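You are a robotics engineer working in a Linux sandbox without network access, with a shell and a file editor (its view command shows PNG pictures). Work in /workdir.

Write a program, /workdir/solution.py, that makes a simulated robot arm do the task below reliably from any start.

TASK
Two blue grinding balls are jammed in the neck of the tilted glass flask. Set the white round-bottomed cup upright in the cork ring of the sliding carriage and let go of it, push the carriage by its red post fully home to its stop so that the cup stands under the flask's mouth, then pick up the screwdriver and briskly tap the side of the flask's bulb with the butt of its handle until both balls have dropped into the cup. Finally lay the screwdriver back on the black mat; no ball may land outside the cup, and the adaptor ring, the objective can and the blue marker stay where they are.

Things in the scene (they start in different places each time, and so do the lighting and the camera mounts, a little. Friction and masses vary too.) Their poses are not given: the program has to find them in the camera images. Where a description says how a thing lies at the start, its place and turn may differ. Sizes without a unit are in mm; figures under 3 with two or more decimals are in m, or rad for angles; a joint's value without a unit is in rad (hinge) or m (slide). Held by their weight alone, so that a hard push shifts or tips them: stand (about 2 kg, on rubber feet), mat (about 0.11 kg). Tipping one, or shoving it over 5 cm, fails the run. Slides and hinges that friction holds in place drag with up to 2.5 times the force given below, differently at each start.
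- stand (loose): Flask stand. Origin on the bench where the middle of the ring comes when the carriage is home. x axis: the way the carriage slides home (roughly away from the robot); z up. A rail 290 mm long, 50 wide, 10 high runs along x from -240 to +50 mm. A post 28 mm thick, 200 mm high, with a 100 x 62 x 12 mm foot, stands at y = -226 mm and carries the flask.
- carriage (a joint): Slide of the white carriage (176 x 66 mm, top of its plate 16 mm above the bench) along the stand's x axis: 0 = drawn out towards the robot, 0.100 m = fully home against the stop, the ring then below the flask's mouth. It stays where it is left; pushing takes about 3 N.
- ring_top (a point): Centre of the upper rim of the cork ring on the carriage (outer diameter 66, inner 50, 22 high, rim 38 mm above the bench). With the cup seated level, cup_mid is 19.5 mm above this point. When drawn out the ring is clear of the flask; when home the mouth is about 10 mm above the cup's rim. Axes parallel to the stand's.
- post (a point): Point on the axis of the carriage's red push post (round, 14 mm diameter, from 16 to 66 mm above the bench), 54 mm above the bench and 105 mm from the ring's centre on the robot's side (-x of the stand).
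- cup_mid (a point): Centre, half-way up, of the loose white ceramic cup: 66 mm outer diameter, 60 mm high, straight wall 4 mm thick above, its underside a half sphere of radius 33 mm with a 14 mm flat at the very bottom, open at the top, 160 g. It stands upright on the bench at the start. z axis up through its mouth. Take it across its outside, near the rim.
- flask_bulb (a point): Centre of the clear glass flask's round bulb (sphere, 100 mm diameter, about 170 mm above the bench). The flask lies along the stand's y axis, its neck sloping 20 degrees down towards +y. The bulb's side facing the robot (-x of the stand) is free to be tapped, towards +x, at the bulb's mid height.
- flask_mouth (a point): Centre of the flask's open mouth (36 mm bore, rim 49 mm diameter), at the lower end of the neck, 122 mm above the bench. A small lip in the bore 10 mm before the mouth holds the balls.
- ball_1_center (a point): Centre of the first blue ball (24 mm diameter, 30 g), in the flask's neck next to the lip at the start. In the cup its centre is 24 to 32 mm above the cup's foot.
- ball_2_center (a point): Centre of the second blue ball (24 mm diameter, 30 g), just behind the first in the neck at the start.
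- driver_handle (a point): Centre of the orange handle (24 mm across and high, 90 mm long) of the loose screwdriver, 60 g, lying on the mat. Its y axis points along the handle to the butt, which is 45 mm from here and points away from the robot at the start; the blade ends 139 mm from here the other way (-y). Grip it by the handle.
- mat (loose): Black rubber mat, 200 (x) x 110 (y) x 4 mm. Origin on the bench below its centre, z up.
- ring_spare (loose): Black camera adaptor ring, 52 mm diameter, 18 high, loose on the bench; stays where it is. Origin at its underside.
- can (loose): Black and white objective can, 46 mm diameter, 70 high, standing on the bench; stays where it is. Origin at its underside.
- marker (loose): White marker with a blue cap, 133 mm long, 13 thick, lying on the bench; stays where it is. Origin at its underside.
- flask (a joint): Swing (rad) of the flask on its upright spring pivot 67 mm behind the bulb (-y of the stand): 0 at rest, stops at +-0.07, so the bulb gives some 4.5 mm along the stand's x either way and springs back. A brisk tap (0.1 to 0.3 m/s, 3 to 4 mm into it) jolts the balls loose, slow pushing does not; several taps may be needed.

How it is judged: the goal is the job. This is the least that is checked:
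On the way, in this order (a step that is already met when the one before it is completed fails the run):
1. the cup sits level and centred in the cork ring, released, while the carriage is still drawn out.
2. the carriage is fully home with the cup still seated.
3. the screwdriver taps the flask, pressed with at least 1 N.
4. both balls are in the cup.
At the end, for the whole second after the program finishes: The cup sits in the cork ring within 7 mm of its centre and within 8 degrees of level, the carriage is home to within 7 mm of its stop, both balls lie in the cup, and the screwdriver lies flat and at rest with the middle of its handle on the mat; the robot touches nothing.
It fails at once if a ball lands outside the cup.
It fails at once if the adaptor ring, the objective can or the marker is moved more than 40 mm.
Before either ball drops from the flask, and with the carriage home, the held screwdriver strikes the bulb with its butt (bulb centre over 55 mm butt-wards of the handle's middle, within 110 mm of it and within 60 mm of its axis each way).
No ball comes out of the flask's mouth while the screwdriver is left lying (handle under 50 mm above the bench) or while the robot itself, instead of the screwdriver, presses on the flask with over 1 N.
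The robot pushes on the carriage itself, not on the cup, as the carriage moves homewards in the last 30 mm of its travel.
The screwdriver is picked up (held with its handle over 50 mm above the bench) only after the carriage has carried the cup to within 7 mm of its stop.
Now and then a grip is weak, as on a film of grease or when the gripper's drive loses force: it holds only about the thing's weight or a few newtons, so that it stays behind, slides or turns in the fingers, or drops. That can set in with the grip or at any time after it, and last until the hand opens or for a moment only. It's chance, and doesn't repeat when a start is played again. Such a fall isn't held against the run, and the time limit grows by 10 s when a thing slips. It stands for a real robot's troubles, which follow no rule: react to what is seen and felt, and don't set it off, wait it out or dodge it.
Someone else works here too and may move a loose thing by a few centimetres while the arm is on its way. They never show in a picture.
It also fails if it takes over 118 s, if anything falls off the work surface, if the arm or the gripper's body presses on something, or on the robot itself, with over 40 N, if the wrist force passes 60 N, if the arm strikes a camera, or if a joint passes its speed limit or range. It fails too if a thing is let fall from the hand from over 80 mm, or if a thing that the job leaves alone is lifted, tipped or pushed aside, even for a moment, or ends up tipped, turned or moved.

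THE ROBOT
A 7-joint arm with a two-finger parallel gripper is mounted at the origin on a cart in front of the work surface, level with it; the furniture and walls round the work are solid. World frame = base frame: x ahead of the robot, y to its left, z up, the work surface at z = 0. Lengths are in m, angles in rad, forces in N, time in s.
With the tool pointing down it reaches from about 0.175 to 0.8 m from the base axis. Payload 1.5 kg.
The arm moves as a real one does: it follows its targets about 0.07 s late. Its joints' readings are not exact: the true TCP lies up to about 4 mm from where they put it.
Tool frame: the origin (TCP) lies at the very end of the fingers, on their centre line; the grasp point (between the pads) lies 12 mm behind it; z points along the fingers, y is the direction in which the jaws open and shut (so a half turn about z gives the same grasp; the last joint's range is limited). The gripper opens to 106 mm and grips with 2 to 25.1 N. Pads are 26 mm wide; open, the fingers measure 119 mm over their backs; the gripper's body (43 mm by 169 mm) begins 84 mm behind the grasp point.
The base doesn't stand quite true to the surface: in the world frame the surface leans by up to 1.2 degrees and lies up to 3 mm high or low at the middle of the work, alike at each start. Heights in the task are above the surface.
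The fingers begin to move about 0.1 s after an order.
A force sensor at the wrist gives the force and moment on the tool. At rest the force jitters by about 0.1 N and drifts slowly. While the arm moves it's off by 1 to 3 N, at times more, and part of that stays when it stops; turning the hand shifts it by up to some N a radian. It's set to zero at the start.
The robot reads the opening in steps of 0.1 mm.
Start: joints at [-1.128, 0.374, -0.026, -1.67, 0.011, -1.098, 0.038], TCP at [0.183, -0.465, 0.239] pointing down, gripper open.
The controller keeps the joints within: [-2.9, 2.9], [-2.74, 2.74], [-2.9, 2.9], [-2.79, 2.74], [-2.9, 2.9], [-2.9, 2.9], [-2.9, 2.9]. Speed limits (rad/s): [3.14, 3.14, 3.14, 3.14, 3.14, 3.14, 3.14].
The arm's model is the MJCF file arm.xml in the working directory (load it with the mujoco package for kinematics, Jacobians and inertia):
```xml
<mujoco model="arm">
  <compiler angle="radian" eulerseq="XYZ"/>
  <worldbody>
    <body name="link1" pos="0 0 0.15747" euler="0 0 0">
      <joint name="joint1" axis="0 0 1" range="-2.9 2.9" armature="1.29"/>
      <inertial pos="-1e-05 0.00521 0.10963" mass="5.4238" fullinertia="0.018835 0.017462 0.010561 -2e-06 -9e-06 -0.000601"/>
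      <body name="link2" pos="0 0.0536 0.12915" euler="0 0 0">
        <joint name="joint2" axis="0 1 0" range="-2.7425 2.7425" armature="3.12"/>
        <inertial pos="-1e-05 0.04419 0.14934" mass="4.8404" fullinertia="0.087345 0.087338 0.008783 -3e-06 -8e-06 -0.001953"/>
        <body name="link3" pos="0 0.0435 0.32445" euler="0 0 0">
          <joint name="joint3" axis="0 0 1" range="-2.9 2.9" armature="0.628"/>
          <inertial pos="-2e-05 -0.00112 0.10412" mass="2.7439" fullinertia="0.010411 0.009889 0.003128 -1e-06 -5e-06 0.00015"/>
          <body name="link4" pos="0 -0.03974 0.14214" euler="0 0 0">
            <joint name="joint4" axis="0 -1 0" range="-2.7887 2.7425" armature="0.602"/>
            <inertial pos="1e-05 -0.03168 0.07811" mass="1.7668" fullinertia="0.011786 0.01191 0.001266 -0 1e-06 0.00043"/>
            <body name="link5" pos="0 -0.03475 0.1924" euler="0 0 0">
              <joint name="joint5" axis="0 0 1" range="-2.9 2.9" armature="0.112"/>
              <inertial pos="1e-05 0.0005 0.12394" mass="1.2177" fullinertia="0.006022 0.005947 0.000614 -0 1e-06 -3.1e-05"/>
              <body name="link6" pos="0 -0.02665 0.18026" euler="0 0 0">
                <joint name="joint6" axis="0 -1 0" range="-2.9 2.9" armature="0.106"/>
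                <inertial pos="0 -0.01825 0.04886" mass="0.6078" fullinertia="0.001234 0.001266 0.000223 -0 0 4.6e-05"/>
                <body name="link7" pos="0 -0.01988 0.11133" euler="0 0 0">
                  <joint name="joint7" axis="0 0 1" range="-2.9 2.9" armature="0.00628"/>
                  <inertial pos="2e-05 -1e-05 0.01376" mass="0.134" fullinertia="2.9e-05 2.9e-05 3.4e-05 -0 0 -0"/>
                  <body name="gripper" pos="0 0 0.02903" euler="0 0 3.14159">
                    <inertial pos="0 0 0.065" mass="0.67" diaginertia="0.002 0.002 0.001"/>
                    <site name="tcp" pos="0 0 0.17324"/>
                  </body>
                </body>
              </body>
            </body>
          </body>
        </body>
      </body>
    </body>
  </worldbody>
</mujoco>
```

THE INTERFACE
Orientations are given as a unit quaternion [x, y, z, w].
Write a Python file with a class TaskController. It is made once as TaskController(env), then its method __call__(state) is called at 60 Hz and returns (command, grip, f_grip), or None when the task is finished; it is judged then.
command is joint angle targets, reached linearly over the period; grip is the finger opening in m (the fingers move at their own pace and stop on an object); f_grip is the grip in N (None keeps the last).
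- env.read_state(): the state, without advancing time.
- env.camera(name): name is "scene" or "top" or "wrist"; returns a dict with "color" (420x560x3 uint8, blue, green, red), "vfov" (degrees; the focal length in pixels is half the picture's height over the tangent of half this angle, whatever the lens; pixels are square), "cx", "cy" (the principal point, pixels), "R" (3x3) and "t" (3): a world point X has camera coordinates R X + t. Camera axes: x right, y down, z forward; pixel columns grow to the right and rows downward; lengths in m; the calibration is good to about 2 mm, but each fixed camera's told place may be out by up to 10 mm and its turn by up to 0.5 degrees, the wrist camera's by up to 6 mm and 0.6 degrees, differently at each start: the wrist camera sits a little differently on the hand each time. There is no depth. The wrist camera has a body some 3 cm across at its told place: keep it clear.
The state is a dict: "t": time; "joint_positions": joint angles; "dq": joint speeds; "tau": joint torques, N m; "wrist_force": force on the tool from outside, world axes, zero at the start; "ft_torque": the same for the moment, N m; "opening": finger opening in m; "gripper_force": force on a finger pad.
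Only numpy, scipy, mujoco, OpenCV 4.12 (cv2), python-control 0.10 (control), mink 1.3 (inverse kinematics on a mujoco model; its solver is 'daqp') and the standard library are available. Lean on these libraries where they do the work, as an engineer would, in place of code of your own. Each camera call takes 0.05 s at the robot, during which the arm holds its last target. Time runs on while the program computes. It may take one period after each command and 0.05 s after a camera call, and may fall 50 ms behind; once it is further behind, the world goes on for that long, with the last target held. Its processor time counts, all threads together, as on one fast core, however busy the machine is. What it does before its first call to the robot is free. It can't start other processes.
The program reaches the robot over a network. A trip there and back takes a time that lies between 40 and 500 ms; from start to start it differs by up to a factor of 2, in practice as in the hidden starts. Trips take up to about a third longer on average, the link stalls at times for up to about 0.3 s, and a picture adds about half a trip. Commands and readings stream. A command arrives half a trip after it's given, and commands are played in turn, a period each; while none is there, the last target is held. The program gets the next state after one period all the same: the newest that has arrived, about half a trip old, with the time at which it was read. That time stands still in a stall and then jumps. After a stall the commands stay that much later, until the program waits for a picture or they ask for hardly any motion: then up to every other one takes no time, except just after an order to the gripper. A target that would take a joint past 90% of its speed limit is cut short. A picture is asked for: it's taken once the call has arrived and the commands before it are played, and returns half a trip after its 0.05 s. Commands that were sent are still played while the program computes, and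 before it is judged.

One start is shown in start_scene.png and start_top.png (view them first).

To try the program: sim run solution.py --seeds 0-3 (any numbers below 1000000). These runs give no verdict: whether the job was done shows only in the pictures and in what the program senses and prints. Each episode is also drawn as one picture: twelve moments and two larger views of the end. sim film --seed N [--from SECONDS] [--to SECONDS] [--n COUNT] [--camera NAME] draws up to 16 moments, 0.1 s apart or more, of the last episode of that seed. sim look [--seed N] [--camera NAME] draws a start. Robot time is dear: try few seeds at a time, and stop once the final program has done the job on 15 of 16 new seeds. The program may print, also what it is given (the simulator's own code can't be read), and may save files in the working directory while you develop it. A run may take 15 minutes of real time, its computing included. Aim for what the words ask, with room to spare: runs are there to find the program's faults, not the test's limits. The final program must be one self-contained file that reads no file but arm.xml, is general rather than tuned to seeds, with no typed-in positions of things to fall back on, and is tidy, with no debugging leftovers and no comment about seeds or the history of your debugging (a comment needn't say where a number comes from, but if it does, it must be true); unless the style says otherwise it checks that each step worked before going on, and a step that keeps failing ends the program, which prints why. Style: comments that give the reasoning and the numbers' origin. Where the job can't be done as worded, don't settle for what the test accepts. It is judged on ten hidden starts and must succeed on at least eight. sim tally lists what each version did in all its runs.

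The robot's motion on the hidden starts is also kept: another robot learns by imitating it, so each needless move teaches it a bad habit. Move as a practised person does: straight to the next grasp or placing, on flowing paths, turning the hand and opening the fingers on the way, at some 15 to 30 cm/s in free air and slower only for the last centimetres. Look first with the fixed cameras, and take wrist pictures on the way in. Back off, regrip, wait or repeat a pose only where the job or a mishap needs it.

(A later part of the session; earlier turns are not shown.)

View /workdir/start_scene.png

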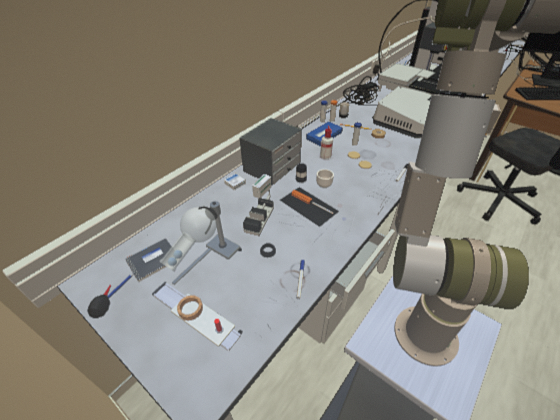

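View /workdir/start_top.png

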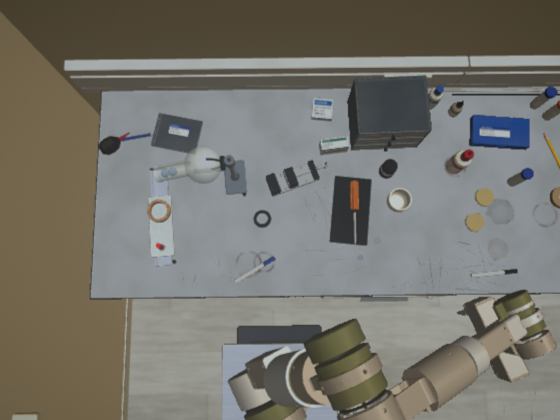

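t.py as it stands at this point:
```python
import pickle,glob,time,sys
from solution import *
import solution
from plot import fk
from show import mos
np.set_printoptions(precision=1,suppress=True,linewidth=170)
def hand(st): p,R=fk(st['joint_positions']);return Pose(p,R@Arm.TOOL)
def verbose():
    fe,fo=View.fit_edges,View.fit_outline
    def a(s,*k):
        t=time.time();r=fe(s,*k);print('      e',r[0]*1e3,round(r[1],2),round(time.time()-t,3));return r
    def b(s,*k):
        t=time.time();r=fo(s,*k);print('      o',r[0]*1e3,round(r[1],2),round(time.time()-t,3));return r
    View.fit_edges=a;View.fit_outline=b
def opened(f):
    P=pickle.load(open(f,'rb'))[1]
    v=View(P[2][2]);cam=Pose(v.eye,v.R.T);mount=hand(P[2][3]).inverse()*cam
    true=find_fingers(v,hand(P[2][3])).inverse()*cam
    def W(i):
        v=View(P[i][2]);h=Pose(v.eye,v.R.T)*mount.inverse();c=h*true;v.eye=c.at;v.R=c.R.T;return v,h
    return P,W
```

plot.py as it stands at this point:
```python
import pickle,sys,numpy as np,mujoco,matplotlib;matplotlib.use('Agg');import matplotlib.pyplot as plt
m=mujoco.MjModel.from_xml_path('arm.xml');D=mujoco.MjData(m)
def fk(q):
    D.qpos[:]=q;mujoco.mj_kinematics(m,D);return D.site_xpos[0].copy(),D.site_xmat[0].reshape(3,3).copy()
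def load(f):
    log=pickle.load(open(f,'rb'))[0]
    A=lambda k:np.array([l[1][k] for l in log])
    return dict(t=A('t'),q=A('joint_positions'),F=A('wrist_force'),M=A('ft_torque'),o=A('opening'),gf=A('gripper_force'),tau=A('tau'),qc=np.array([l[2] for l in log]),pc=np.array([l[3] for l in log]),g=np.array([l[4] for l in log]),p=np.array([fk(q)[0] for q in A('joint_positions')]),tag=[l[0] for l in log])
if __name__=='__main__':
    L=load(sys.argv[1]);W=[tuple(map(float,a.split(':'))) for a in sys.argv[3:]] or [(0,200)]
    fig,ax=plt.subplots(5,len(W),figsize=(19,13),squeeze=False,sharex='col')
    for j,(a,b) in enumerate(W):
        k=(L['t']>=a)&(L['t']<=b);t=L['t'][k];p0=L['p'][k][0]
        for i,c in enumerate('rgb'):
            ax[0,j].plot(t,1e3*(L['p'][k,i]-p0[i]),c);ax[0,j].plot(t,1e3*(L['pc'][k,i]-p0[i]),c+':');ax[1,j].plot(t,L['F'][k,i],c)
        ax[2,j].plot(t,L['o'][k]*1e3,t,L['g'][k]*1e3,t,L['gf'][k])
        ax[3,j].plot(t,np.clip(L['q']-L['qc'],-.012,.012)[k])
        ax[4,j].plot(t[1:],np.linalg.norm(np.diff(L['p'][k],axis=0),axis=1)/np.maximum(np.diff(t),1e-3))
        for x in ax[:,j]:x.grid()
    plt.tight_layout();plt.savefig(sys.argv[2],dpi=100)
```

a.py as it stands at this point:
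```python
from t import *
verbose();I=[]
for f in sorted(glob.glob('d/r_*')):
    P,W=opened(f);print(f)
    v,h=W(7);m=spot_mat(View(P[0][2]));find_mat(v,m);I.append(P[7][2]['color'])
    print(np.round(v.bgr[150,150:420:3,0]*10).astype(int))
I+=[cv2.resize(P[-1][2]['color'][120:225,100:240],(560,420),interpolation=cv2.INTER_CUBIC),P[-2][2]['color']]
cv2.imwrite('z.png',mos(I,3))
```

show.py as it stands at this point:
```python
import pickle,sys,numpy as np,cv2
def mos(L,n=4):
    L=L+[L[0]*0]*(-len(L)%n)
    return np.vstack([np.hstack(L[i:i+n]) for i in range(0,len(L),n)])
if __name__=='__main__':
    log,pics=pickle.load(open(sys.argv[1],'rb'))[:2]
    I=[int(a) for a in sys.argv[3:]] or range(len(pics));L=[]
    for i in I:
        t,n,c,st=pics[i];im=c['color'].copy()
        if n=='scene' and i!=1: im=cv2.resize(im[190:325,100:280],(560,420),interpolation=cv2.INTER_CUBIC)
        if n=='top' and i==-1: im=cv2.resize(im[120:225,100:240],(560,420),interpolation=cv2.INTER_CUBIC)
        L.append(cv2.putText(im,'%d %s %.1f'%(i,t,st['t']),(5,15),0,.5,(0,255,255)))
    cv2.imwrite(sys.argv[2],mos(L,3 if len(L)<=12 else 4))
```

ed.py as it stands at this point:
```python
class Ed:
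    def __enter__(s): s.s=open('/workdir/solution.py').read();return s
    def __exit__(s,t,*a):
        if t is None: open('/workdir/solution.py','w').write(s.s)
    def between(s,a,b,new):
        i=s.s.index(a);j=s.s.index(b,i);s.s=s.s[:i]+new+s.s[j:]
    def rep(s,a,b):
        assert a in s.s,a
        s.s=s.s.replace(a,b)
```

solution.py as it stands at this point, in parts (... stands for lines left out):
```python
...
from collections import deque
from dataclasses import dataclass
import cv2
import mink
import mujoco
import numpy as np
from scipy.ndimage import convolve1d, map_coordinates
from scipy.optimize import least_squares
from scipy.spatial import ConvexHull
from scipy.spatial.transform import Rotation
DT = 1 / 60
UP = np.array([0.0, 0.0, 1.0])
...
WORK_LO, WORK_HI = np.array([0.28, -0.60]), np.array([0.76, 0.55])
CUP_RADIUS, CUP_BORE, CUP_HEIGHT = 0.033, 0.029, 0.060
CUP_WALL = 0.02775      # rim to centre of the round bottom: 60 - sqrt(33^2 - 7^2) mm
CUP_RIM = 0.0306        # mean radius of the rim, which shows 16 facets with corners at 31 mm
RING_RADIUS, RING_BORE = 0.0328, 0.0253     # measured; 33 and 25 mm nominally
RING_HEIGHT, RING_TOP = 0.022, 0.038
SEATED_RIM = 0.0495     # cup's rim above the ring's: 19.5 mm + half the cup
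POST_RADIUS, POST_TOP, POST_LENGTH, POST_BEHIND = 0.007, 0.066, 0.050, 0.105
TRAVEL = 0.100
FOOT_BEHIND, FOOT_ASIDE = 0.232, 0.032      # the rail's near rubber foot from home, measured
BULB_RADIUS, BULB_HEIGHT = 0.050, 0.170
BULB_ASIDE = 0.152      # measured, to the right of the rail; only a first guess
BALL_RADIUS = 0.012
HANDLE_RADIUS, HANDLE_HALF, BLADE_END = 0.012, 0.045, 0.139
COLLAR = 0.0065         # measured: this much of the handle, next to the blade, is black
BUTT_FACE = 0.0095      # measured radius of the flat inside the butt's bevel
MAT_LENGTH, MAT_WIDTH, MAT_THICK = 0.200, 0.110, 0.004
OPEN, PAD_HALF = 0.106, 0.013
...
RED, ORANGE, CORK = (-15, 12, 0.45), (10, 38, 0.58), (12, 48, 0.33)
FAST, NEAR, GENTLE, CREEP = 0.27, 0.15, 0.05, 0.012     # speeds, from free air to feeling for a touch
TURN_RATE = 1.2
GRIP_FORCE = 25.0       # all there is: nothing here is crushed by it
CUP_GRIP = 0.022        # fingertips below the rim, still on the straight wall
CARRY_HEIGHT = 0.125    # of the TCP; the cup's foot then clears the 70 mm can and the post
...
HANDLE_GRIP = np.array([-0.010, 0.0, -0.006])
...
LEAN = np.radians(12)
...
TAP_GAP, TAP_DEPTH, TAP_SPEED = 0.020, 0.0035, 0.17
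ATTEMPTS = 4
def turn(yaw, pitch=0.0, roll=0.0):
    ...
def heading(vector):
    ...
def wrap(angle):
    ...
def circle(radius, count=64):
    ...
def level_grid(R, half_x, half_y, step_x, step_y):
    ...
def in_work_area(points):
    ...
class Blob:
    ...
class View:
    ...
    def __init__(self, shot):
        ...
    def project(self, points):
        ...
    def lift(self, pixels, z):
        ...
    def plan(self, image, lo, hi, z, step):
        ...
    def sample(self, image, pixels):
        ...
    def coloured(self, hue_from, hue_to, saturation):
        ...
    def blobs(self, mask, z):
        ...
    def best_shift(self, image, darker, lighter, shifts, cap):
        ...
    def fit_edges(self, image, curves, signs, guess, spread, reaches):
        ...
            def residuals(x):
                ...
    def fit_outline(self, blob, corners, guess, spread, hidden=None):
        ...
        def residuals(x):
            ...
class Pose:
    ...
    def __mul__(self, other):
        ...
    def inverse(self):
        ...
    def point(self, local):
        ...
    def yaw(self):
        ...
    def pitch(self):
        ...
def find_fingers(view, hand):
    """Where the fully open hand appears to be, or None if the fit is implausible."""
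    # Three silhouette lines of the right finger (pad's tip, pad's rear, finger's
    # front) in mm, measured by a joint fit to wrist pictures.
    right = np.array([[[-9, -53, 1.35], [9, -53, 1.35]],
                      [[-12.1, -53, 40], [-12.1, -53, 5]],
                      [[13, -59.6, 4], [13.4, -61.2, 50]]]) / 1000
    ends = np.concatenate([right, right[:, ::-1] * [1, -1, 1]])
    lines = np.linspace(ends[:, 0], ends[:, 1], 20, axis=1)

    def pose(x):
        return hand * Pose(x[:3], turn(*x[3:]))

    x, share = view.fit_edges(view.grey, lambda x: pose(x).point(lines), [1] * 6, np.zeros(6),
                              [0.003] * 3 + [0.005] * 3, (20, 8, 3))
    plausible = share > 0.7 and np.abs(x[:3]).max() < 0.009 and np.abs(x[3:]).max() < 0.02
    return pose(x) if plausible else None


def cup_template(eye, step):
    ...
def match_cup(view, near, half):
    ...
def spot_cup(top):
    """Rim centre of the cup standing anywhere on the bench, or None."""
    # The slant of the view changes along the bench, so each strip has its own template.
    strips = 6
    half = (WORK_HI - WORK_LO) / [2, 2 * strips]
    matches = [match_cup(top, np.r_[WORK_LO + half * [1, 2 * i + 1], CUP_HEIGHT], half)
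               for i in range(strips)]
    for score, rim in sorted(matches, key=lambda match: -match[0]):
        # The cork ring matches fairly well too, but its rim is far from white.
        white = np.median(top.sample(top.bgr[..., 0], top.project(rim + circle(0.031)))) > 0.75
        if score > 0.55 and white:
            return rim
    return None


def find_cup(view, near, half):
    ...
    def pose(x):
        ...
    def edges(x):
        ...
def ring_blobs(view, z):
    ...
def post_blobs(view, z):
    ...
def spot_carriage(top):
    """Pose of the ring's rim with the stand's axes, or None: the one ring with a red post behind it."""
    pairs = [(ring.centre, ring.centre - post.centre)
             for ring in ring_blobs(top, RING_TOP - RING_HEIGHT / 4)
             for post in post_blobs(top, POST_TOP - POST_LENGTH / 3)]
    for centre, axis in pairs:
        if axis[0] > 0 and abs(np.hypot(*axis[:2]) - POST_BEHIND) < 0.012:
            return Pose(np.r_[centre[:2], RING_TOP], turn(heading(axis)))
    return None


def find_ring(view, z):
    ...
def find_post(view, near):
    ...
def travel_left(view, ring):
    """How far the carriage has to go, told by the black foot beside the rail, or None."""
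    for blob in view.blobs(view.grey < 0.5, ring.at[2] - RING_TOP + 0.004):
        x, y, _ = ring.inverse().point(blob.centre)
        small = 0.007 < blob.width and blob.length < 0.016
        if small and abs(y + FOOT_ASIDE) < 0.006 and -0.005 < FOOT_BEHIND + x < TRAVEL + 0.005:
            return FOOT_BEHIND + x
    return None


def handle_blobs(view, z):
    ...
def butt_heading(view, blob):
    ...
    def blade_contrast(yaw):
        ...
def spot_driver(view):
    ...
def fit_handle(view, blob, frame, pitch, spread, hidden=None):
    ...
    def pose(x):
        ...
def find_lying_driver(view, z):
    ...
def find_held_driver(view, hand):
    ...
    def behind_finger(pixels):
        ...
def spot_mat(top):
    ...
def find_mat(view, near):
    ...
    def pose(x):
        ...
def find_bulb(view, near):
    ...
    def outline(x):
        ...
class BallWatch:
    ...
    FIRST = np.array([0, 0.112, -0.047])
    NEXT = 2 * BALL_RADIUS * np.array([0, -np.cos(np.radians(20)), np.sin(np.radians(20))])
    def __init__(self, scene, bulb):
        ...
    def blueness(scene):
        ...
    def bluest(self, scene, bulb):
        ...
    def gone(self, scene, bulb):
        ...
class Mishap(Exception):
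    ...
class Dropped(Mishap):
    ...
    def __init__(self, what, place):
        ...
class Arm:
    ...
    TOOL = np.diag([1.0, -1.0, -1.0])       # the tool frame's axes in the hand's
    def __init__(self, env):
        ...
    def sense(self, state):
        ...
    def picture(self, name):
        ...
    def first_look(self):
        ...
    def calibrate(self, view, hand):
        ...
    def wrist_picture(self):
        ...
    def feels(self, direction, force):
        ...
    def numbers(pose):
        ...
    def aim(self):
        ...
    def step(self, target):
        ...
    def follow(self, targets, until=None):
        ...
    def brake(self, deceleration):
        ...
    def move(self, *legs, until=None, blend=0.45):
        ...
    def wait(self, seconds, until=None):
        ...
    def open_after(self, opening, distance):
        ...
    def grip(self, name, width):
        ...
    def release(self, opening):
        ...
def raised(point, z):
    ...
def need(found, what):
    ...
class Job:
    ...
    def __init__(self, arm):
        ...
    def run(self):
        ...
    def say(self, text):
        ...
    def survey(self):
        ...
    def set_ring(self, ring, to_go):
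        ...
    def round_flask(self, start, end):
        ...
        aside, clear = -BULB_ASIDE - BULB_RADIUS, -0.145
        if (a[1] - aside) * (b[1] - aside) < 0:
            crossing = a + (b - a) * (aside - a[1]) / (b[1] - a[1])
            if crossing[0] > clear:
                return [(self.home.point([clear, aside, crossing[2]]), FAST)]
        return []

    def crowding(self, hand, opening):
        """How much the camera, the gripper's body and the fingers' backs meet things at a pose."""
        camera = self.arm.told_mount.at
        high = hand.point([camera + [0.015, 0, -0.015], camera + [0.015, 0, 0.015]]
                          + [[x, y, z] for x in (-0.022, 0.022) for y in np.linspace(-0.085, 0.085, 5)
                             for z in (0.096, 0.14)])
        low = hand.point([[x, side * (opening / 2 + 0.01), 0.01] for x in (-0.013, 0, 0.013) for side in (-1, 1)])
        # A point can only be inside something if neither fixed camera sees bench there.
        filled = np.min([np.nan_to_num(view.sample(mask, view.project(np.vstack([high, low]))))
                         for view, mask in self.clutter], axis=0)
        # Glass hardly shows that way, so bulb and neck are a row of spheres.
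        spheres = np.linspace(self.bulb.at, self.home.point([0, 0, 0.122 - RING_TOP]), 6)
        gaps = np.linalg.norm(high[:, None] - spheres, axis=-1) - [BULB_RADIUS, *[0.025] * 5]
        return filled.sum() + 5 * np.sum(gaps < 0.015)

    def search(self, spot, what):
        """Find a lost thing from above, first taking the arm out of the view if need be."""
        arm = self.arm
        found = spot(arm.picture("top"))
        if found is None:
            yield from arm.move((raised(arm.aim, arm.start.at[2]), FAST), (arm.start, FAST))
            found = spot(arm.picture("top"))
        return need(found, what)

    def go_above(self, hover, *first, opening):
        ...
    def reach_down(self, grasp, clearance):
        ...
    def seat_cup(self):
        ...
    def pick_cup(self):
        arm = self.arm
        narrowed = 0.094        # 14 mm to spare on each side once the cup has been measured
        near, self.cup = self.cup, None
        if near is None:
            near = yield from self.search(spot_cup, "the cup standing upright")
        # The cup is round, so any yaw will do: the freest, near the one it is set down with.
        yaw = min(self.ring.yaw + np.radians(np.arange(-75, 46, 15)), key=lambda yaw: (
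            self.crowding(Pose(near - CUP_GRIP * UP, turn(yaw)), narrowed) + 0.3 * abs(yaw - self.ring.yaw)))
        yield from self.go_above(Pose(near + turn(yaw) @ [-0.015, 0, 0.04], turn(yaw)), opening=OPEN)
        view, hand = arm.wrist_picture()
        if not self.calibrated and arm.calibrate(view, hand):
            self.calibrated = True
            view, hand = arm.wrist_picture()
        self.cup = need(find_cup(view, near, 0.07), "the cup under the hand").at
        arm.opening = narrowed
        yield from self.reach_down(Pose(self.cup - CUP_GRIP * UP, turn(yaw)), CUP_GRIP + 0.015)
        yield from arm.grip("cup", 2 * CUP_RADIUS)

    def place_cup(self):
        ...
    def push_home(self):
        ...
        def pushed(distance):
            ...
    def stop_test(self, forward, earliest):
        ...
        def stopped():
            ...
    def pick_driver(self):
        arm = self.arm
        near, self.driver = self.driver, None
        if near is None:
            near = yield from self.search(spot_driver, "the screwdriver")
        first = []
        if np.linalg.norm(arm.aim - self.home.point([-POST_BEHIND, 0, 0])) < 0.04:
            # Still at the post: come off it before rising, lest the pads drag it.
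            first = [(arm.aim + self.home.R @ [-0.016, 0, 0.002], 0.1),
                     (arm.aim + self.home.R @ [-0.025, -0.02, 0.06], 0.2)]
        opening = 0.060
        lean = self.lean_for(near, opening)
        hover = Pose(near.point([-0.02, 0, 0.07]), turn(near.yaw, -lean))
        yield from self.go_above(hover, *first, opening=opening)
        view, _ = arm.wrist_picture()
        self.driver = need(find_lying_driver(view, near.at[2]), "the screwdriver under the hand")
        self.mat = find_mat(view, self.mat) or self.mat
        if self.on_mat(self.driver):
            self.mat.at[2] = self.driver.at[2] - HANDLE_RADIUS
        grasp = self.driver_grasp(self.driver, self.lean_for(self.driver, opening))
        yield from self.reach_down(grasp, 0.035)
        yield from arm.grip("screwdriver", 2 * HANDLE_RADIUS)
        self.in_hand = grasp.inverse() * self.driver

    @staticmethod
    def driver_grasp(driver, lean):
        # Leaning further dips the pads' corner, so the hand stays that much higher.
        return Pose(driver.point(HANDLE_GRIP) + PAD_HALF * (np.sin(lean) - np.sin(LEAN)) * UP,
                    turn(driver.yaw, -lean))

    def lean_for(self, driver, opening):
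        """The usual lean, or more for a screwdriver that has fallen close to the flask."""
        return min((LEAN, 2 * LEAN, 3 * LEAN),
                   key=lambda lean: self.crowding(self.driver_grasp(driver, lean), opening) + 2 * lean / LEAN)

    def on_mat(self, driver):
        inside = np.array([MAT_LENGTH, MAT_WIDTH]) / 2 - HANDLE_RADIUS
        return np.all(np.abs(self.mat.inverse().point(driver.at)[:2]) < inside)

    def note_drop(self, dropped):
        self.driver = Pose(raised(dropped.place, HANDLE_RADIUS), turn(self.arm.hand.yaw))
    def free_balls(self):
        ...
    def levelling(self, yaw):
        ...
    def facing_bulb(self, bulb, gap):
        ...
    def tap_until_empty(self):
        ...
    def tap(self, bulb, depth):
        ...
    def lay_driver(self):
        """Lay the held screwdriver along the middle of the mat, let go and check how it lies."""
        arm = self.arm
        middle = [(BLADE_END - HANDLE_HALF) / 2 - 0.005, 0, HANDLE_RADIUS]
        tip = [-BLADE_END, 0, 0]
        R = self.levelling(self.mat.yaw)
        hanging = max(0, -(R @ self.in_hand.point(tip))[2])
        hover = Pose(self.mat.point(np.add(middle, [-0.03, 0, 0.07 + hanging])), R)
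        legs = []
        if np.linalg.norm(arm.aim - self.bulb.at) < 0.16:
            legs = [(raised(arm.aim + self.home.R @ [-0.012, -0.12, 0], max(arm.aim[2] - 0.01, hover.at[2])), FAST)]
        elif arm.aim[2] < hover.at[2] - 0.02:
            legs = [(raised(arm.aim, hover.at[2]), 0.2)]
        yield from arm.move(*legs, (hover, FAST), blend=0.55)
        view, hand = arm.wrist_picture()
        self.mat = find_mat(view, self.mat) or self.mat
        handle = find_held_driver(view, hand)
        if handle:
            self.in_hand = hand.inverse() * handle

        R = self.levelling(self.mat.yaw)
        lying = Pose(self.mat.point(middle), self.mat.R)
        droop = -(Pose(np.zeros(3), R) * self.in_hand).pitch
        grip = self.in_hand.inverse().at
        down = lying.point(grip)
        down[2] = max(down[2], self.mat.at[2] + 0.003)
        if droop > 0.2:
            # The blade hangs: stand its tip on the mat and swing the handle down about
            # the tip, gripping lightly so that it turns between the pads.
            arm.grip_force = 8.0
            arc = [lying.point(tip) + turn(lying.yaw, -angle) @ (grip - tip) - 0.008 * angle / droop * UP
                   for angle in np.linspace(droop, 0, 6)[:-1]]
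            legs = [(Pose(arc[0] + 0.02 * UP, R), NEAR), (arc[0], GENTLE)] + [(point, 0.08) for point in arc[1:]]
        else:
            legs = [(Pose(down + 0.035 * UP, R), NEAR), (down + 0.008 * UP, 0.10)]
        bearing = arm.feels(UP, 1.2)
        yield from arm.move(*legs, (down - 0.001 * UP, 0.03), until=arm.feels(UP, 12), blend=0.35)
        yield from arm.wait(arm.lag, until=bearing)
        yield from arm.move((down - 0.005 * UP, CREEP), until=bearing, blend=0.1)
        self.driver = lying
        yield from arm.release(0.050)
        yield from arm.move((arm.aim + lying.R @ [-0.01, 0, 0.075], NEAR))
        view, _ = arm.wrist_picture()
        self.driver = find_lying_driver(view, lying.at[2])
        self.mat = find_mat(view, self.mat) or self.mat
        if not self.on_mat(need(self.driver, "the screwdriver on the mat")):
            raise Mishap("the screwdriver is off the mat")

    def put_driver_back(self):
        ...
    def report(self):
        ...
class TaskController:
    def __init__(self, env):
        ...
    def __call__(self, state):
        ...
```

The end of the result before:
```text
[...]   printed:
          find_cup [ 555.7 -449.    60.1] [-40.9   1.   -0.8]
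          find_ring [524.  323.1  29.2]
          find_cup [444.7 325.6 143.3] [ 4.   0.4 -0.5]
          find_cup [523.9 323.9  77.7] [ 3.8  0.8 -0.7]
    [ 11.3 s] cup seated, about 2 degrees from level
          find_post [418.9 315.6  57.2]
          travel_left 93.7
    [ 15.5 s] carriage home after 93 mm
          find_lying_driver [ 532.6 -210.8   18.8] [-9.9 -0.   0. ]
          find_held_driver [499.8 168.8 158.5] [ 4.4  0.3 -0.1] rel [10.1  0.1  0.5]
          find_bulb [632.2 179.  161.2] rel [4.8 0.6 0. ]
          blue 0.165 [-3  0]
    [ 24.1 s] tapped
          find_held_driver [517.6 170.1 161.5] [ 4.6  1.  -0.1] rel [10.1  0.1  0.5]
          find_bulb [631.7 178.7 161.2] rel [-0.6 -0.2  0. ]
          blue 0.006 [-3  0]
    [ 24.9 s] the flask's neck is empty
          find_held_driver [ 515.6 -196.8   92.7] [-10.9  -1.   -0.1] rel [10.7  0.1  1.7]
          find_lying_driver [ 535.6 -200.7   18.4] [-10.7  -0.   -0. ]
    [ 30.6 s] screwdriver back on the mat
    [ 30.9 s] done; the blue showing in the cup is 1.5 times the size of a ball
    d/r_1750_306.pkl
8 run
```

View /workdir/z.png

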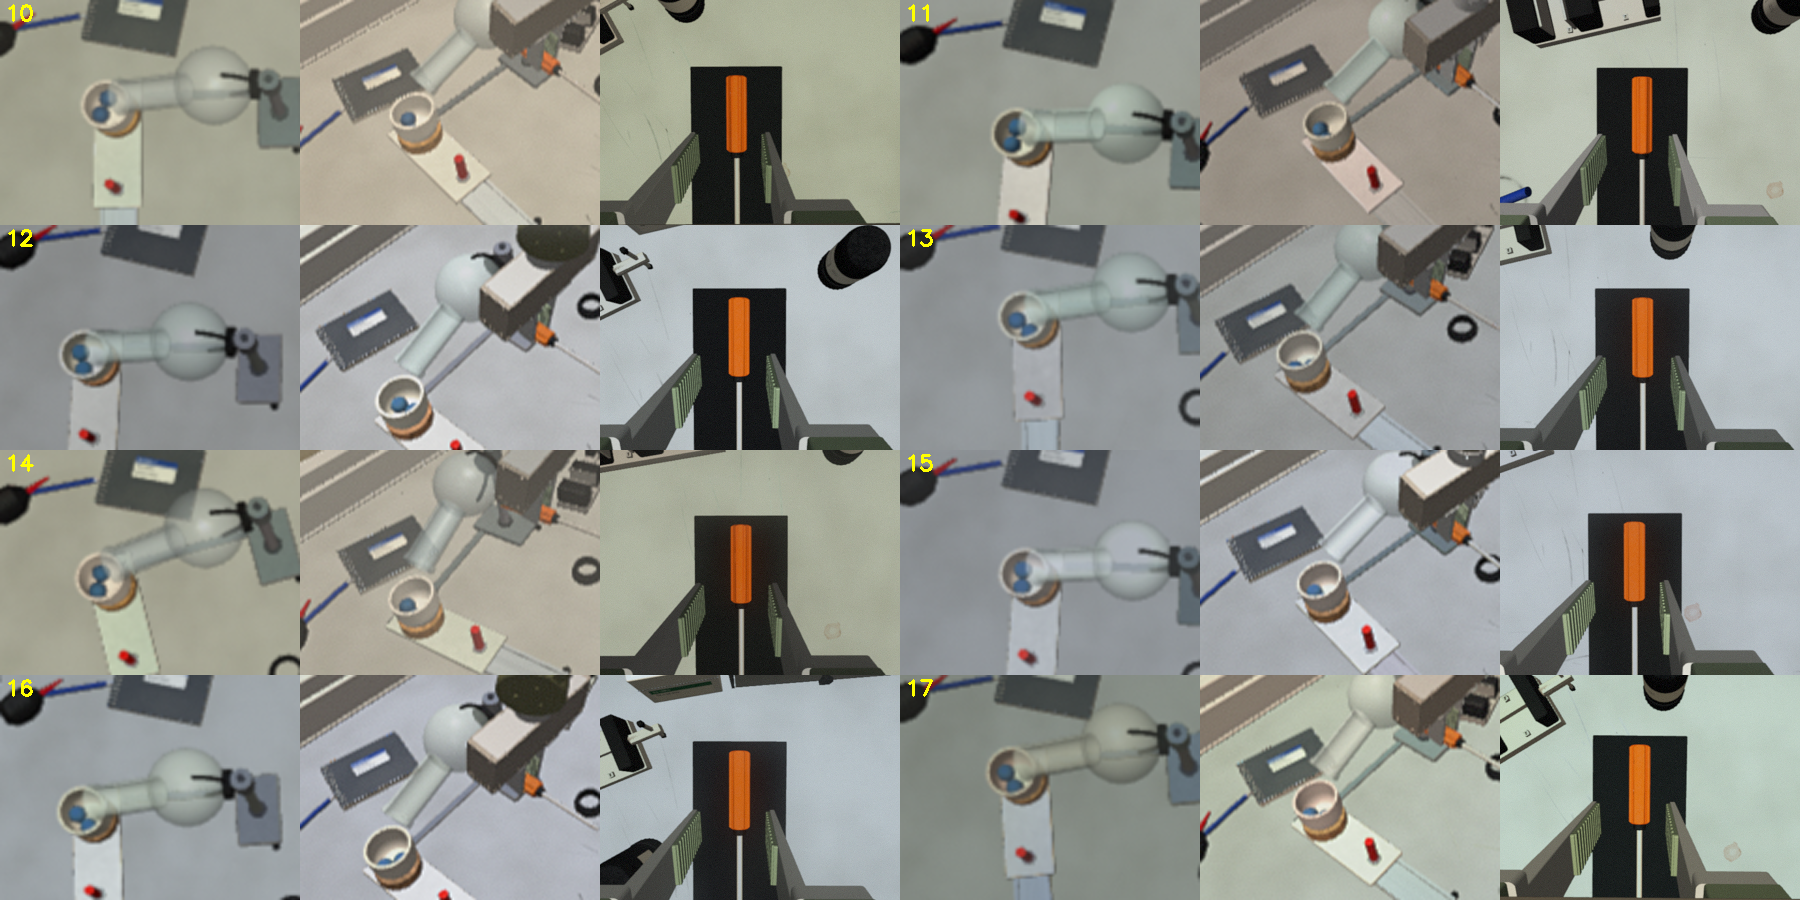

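```bash
cd /workdir; cat > a.py <<'E'
from t import *
from plot import load
class A: pass
for f in sorted(glob.glob('d/r_*'))+['old/r_1462_481.pkl']:
    L=load(f);n=np.linalg.norm(L['F'],axis=1);i=n.argmax();print(f,L['t'][i],L['F'][i],L['p'][i]*1e3)
    P,W=opened(f);a=A();v=View(P[2][2]);a.told_mount=hand(P[2][3]).inverse()*Pose(v.eye,v.R.T);a.first_look=lambda:(View(P[0][2]),View(P[1][2]),True)
    j=Job(a);list(j.survey());print('    ',j.cup*1e3,round(np.degrees(j.ring.yaw)),np.array([j.crowding(Pose(j.cup-.022*UP,turn(j.ring.yaw+np.radians(y))),.094) for y in range(-75,46,15)]),np.array([j.crowding(j.driver_grasp(j.driver,k*LEAN),.06) for k in(1,2,3)]))
E
python a.py; python show.py d/r_1693_241.pkl z.png 3 4 5 6 7 8; python plot.py d/r_1734_320.pkl z2.png
```

View /workdir/z.png

View /workdir/z2.png

```text
d/r_1691_236.pkl 29.65 [-5.8  3.9 18.7] [ 506.1 -247.8   12.9]
     [ 496. -422.   60.] 0 [0.5 0.8 0.8 0.6 0.8 0.8 0.7 0.4 0.2] [4.  4.7 4.9]
d/r_1693_241.pkl 32.2417 [-6.8  4.3 18.9] [ 557.9 -239.1   15.1]
Traceback (most recent call last):
  File "/workdir/a.py", line 6, in <module>
    P,W=opened(f);a=A();v=View(P[2][2]);a.told_mount=hand(P[2][3]).inverse()*Pose(v.eye,v.R.T);a.first_look=lambda:(View(P[0][2]),View(P[1][2]),True)
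        ~~~~~~^^^
  File "/workdir/t.py", line 18, in opened
    true=find_fingers(v,hand(P[2][3])).inverse()*cam
         ^^^^^^^^^^^^^^^^^^^^^^^^^^^^^^^^^^^^^
AttributeError: 'NoneType' object has no attribute 'inverse'
```

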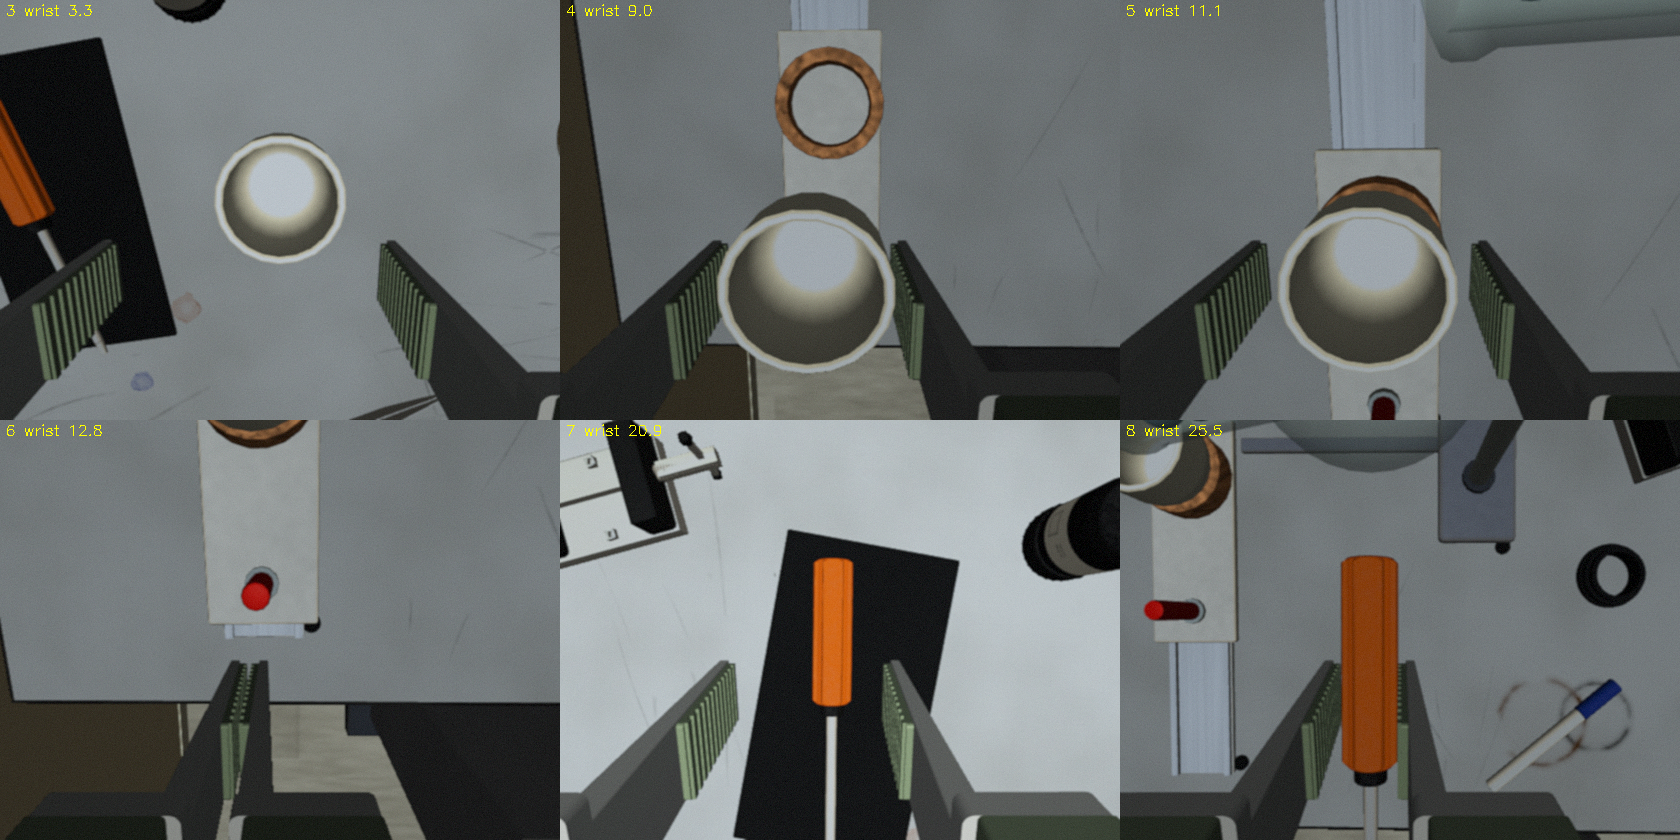

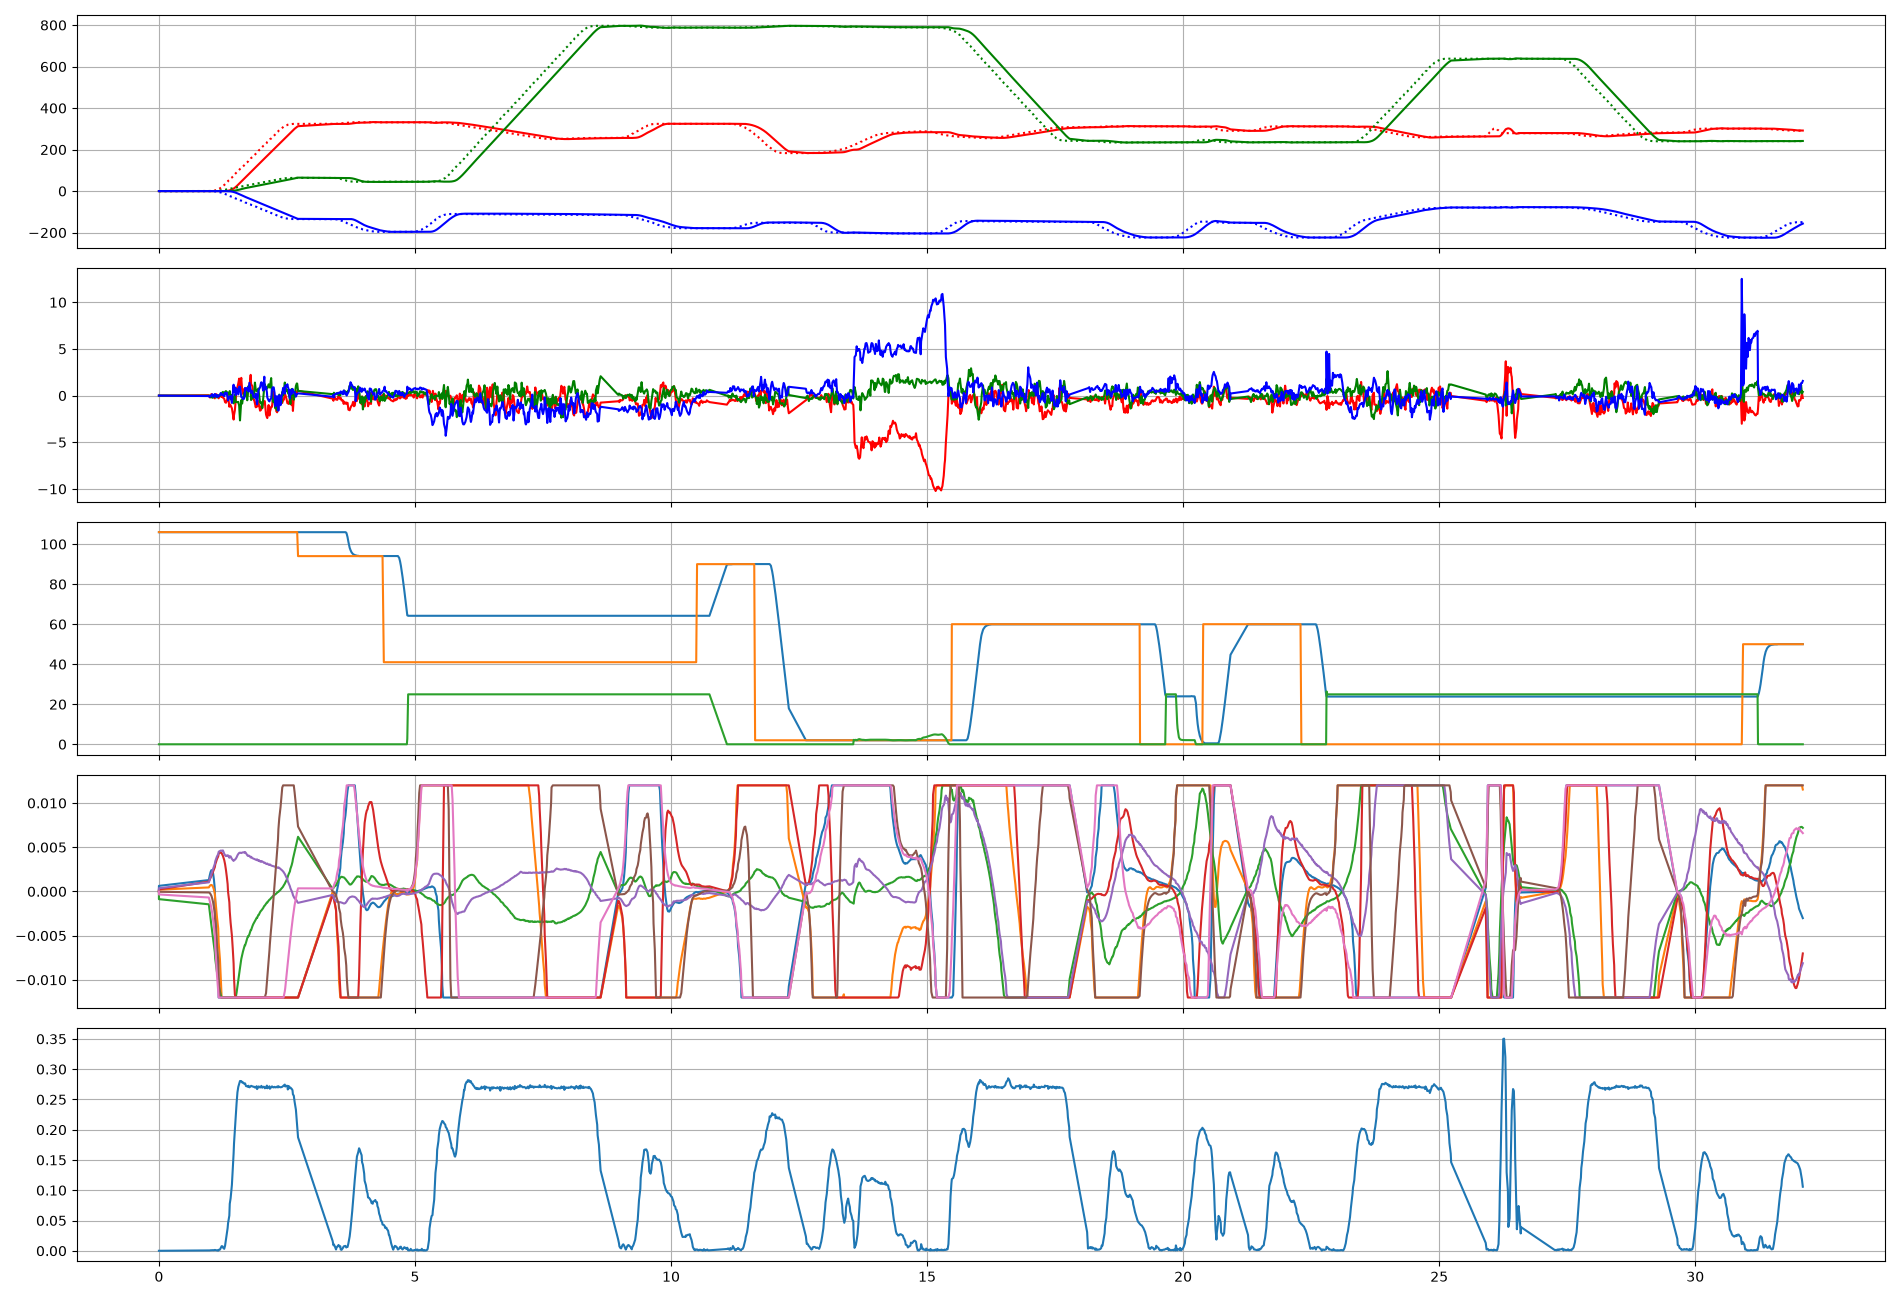

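```bash
cd /workdir; python - <<'E'
from ed import Ed
with Ed() as e:
    e.between("    for blob in view.blobs(view.grey < 0.5","    return None",'''    z = ring.at[2] - RING_TOP + 0.004
    for blob in view.blobs(view.grey < 0.5, z):
        # The carriage may cover the foot's front, so its rear edge is used.
        rear, right, _ = ring.inverse().point(view.lift(blob.pixels, z)).min(0)
        small = 0.005 < blob.width and blob.length < 0.016
        if small and abs(right + FOOT_ASIDE) < 0.006 and -0.005 < FOOT_BEHIND + rear < TRAVEL + 0.005:
            return FOOT_BEHIND + rear
''')
    e.rep("0.232, 0.032      # the rail's near rubber foot from home, measured","0.236, 0.038      # measured: outer edges of the rail's near foot, from home")
    e.between("    x, share = view.fit_edges(view.grey, lambda x: pose(x).point(lines)","    plausible =",'''    # The fingers are darker than what lies round them.
    outward = np.cross(lines - hand.inverse().point(view.eye), np.gradient(lines, axis=1))
    outward *= 0.001 / np.linalg.norm(outward, axis=-1, keepdims=True)
    inside, outside = (hand.point(lines + side * outward).reshape(-1, 3) for side in (-1, 1))
    shifts = np.mgrid[-7:8, -7:8, -6:7:2].reshape(3, -1).T / 1000
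    shift = view.best_shift(view.grey, inside[::2], outside[::2], shifts, cap=0.4) @ hand.R
    x, share = view.fit_edges(view.grey, lambda x: pose(x).point(lines), [1] * 6, [*shift, 0, 0, 0],
                              [0.003] * 3 + [0.005] * 3, (4, 3, 2))
''')
    e.rep("share > 0.7 and np.abs(x[:3])","share > 0.6 and np.abs(x[:3])")
    e.between("    def crowding","    def search",'''    def bulk(self, hand):
        """Points on the camera and on the gripper's body with the hand at a pose."""
        camera = self.arm.told_mount.at
        return hand.point([camera + [0.015, 0, -0.015], camera + [0.015, 0, 0.015]]
                          + [[x, y, z] for x in (-0.022, 0.022) for y in np.linspace(-0.085, 0.085, 5)
                             for z in (0.096, 0.14)])

    def meets_flask(self, hand):
        """Whether camera or body would come within 15 mm of the flask, taken as a row of spheres."""
        spheres = np.linspace(self.bulb.at, self.home.point([0, 0, MOUTH_HEIGHT - RING_TOP]), 6)
        distances = np.linalg.norm(self.bulk(hand)[:, None] - spheres, axis=-1)
        return np.any(distances < np.r_[BULB_RADIUS, [MOUTH_RADIUS] * 5] + 0.015)

    def crowding(self, hand, opening):
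        """About how many points of the camera, the body and the fingers' backs lie inside things."""
        fingers = hand.point([[x, side * (opening / 2 + 0.01), 0.01]
                              for x in (-PAD_HALF, 0, PAD_HALF) for side in (-1, 1)])
        points = np.vstack([self.bulk(hand), fingers])
        # A point can only be inside something if neither fixed camera sees bench there.
        filled = np.min([np.nan_to_num(view.sample(mask, view.project(points)))
                         for view, mask in self.clutter], axis=0)
        return filled.sum() + 10 * self.meets_flask(hand)       # glass hardly shows that way

''')
    e.rep("BULB_ASIDE =","MOUTH_RADIUS, MOUTH_HEIGHT = 0.0245, 0.122\nBULB_ASIDE =")
    e.between("    def lean_for","    def on_mat",'''    def lean_for(self, driver):
        """The usual lean, or more for a screwdriver that has fallen close to the flask."""
        return next((lean for lean in (LEAN, 2 * LEAN)
                     if not self.meets_flask(self.driver_grasp(driver, lean))), 3 * LEAN)

''')
    e.rep("self.lean_for(near, opening)","self.lean_for(near)");e.rep("self.lean_for(self.driver, opening)","self.lean_for(self.driver)")
    e.between("        # The cup is round","        yield from self.go_above",'''        # The cup is round, so any yaw will do: in line with the arm, unless something is in the way.
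        yaw = min(heading(near) + np.radians(np.arange(-60, 61, 15)), key=lambda yaw: (
            self.crowding(Pose(near - CUP_GRIP * UP, turn(yaw)), narrowed) + 1.5 * abs(yaw - heading(near))))
''')
    e.rep("(down + 0.008 * UP, 0.10)]","(down + 0.010 * UP, 0.10)]")
    e.rep("        yield from arm.move(*legs, (down - 0.001 * UP, 0.03)","        # Mat and handle are stiff, so the move ends just short and the touch is felt for.\n        yield from arm.move(*legs, (down + 0.001 * UP, 0.03)")
E
cat > a.py <<'E'
from t import *
verbose();I=[]
for f in sorted(glob.glob('d/g_*')):
    d=pickle.load(open(f,'rb'));find_fingers(View(d['wrist']),hand(d['st']))
for f in sorted(glob.glob('d/r_*')):
    P=pickle.load(open(f,'rb'))[1];print(f);find_fingers(View(P[2][2]),hand(P[2][3]));find_fingers(View(P[3][2]),hand(P[3][3]))
E
python a.py
```

```text
      e [-3.1  9.2 -8.1  0.7 -0.2  0.4] 0.19 0.02
      e [ -2.8  -1.4   9.7 -17.1 -35.9   1.9] 0.48 0.014
      e [ -6.9  -2.3  -3.7  -0.3 -28.7  -2.3] 0.45 0.016
      e [-0.6  8.5  0.   0.2 -0.6  0. ] 0.18 0.014
      e [ -1.9   2.6 -11.    0.   -0.   -0.6] 0.42 0.013
      e [ -3.4  -0.8  -5.9  -7.4 -35.9  -6.8] 0.52 0.015
      e [ -7.5  -4.2  -2.9  -0.2 -27.7  -7.2] 0.5 0.013
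      e [ -6.3  -6.    3.9 -22.2   1.5   0.7] 0.57 0.014
      e [ -5.3  -5.6   4.  -13.3  -0.9  -0.3] 0.35 0.015
      e [ -7.4  -1.5   3.9  -0.3   0.2 -64.6] 0.38 0.014
d/r_1691_236.pkl
      e [  5.3  -5.  -10.9  -3.7  -1.   -0.9] 0.27 0.014
      e [-0.6 -8.8  1.7  0.2 -0.5  0.4] 0.11 0.015
d/r_1693_241.pkl
      e [-9.1  0.5  1.  -0.1  0.8 -1.6] 0.31 0.013
      e [  0.6   3.8   2.4   0.2  -0.7 -29.7] 0.41 0.014
d/r_1694_234.pkl
      e [-2.3  8.9 -6.3  0.  -0.1 -0.2] 0.19 0.013
      e [ -1.6   5.1   8.2   0.4  -0.4 -41.7] 0.37 0.013
d/r_1696_237.pkl
      e [-11.7  -3.9   1.2 -14.6  -0.   -0.9] 0.33 0.014
      e [ -7.3   1.9  -4.2  -0.4 -37.   -0.2] 0.4 0.015
d/r_1726_293.pkl
      e [ 3.7 -7.8 -0.6 -2.  -0.2 -0.5] 0.3 0.015
      e [  3.5   6.4   2.1  -0.2 -42.4  -0. ] 0.32 0.015
d/r_1734_320.pkl
      e [-2.7 -2.4 -1.6 -0.4 -0.9 -9. ] 0.3 0.017
      e [ 7.4  2.3 11.5  0.5 -0.1  0.2] 0.41 0.014
d/r_1737_305.pkl
      e [ -3.3  -4.   10.5  -2.7 -24.6  -0.1] 0.55 0.016
      e [ -6.1   3.1   4.9  -5.4   0.4 -59.1] 0.52 0.016
d/r_1750_306.pkl
      e [ -4.5  -2.1  -6.6   0.5 -33.5 -21.2] 0.42 0.016
      e [-7.4  4.7 -4.  -0.5 -0.7 -0.6] 0.27 0.015
```

```bash
cd /workdir; python - <<'E'
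from ed import Ed
with Ed() as e:
    e.rep("np.cross(lines - hand.inverse().point(view.eye), np.gradient(lines, axis=1))","np.cross(np.gradient(lines, axis=1), lines - hand.inverse().point(view.eye))")
E
python a.py
```

```text
      e [-4.9 -1.9 -2.3 -4.5 -0.2 -3.4] 0.88 0.013
      e [-2.9  3.2 -0.4  3.3  0.5  4. ] 0.93 0.011
      e [-0.2 -1.1  1.3  0.8  1.4  6.8] 0.97 0.01
      e [-3.8 -2.7  0.5  3.   1.2  9.4] 0.88 0.013
      e [ 3.8 -2.4 -4.  -5.1 -1.   0.4] 0.94 0.01
      e [ 0.6 -1.  -6.1  4.6  2.5  4.6] 0.94 0.011
      e [-0.9 -2.7  3.   0.4  1.9  6.8] 0.93 0.01
      e [-0.9  0.7 -0.   3.6  4.7  1.3] 0.96 0.01
      e [-2.   1.1 -0.2 -5.9 -0.1 -2.4] 0.94 0.01
      e [-0.6 -3.4  0.1 -0.4 -2.4  0.4] 0.89 0.011
d/r_1691_236.pkl
      e [-4.   3.  -4.3  1.4 -0.1  7.6] 0.97 0.011
      e [-2.   3.5 -5.4  3.9 -0.9  8.9] 0.98 0.011
d/r_1693_241.pkl
      e [ 1.4 -0.3  2.5 -0.4  0.   3.6] 0.97 0.01
      e [  3.2   2.2   7.4   0.4 -14.7  25.3] 0.74 0.013
d/r_1694_234.pkl
      e [-5.3 -2.9 -3.7 -1.9  1.3 -5.9] 0.9 0.01
      e [-3.7 -0.1 -5.1  0.6  0.6 -1.3] 0.99 0.009
d/r_1696_237.pkl
      e [-0.6 -4.   1.1 -2.5 -3.1 -1.1] 0.91 0.012
      e [-1.1 -1.5 -1.6  0.9 -2.6 -0.7] 0.71 0.011
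d/r_1726_293.pkl
      e [-3.  -2.3 -0.5  0.2 -0.6  4.4] 0.89 0.013
      e [-0.6 -0.5 -1.7  1.2 -2.4 10.3] 0.96 0.012
d/r_1734_320.pkl
      e [ 0.1  4.5  2.4 -0.2 10.3  3. ] 0.9 0.013
      e [-0.4  6.9  1.4  0.6  8.2  9.5] 0.86 0.011
d/r_1737_305.pkl
      e [-3.7  0.   1.7 -2.5  1.1 -0.8] 0.97 0.011
      e [-6.4  0.9  0.4  5.5 -4.9 26.4] 0.69 0.012
d/r_1750_306.pkl
      e [ 2.9 -0.   2.4 -9.5 -0.6 -0.2] 0.96 0.01
      e [ 2.3  2.9  0.1 -1.9  0.5 -0.2] 0.97 0.01
```

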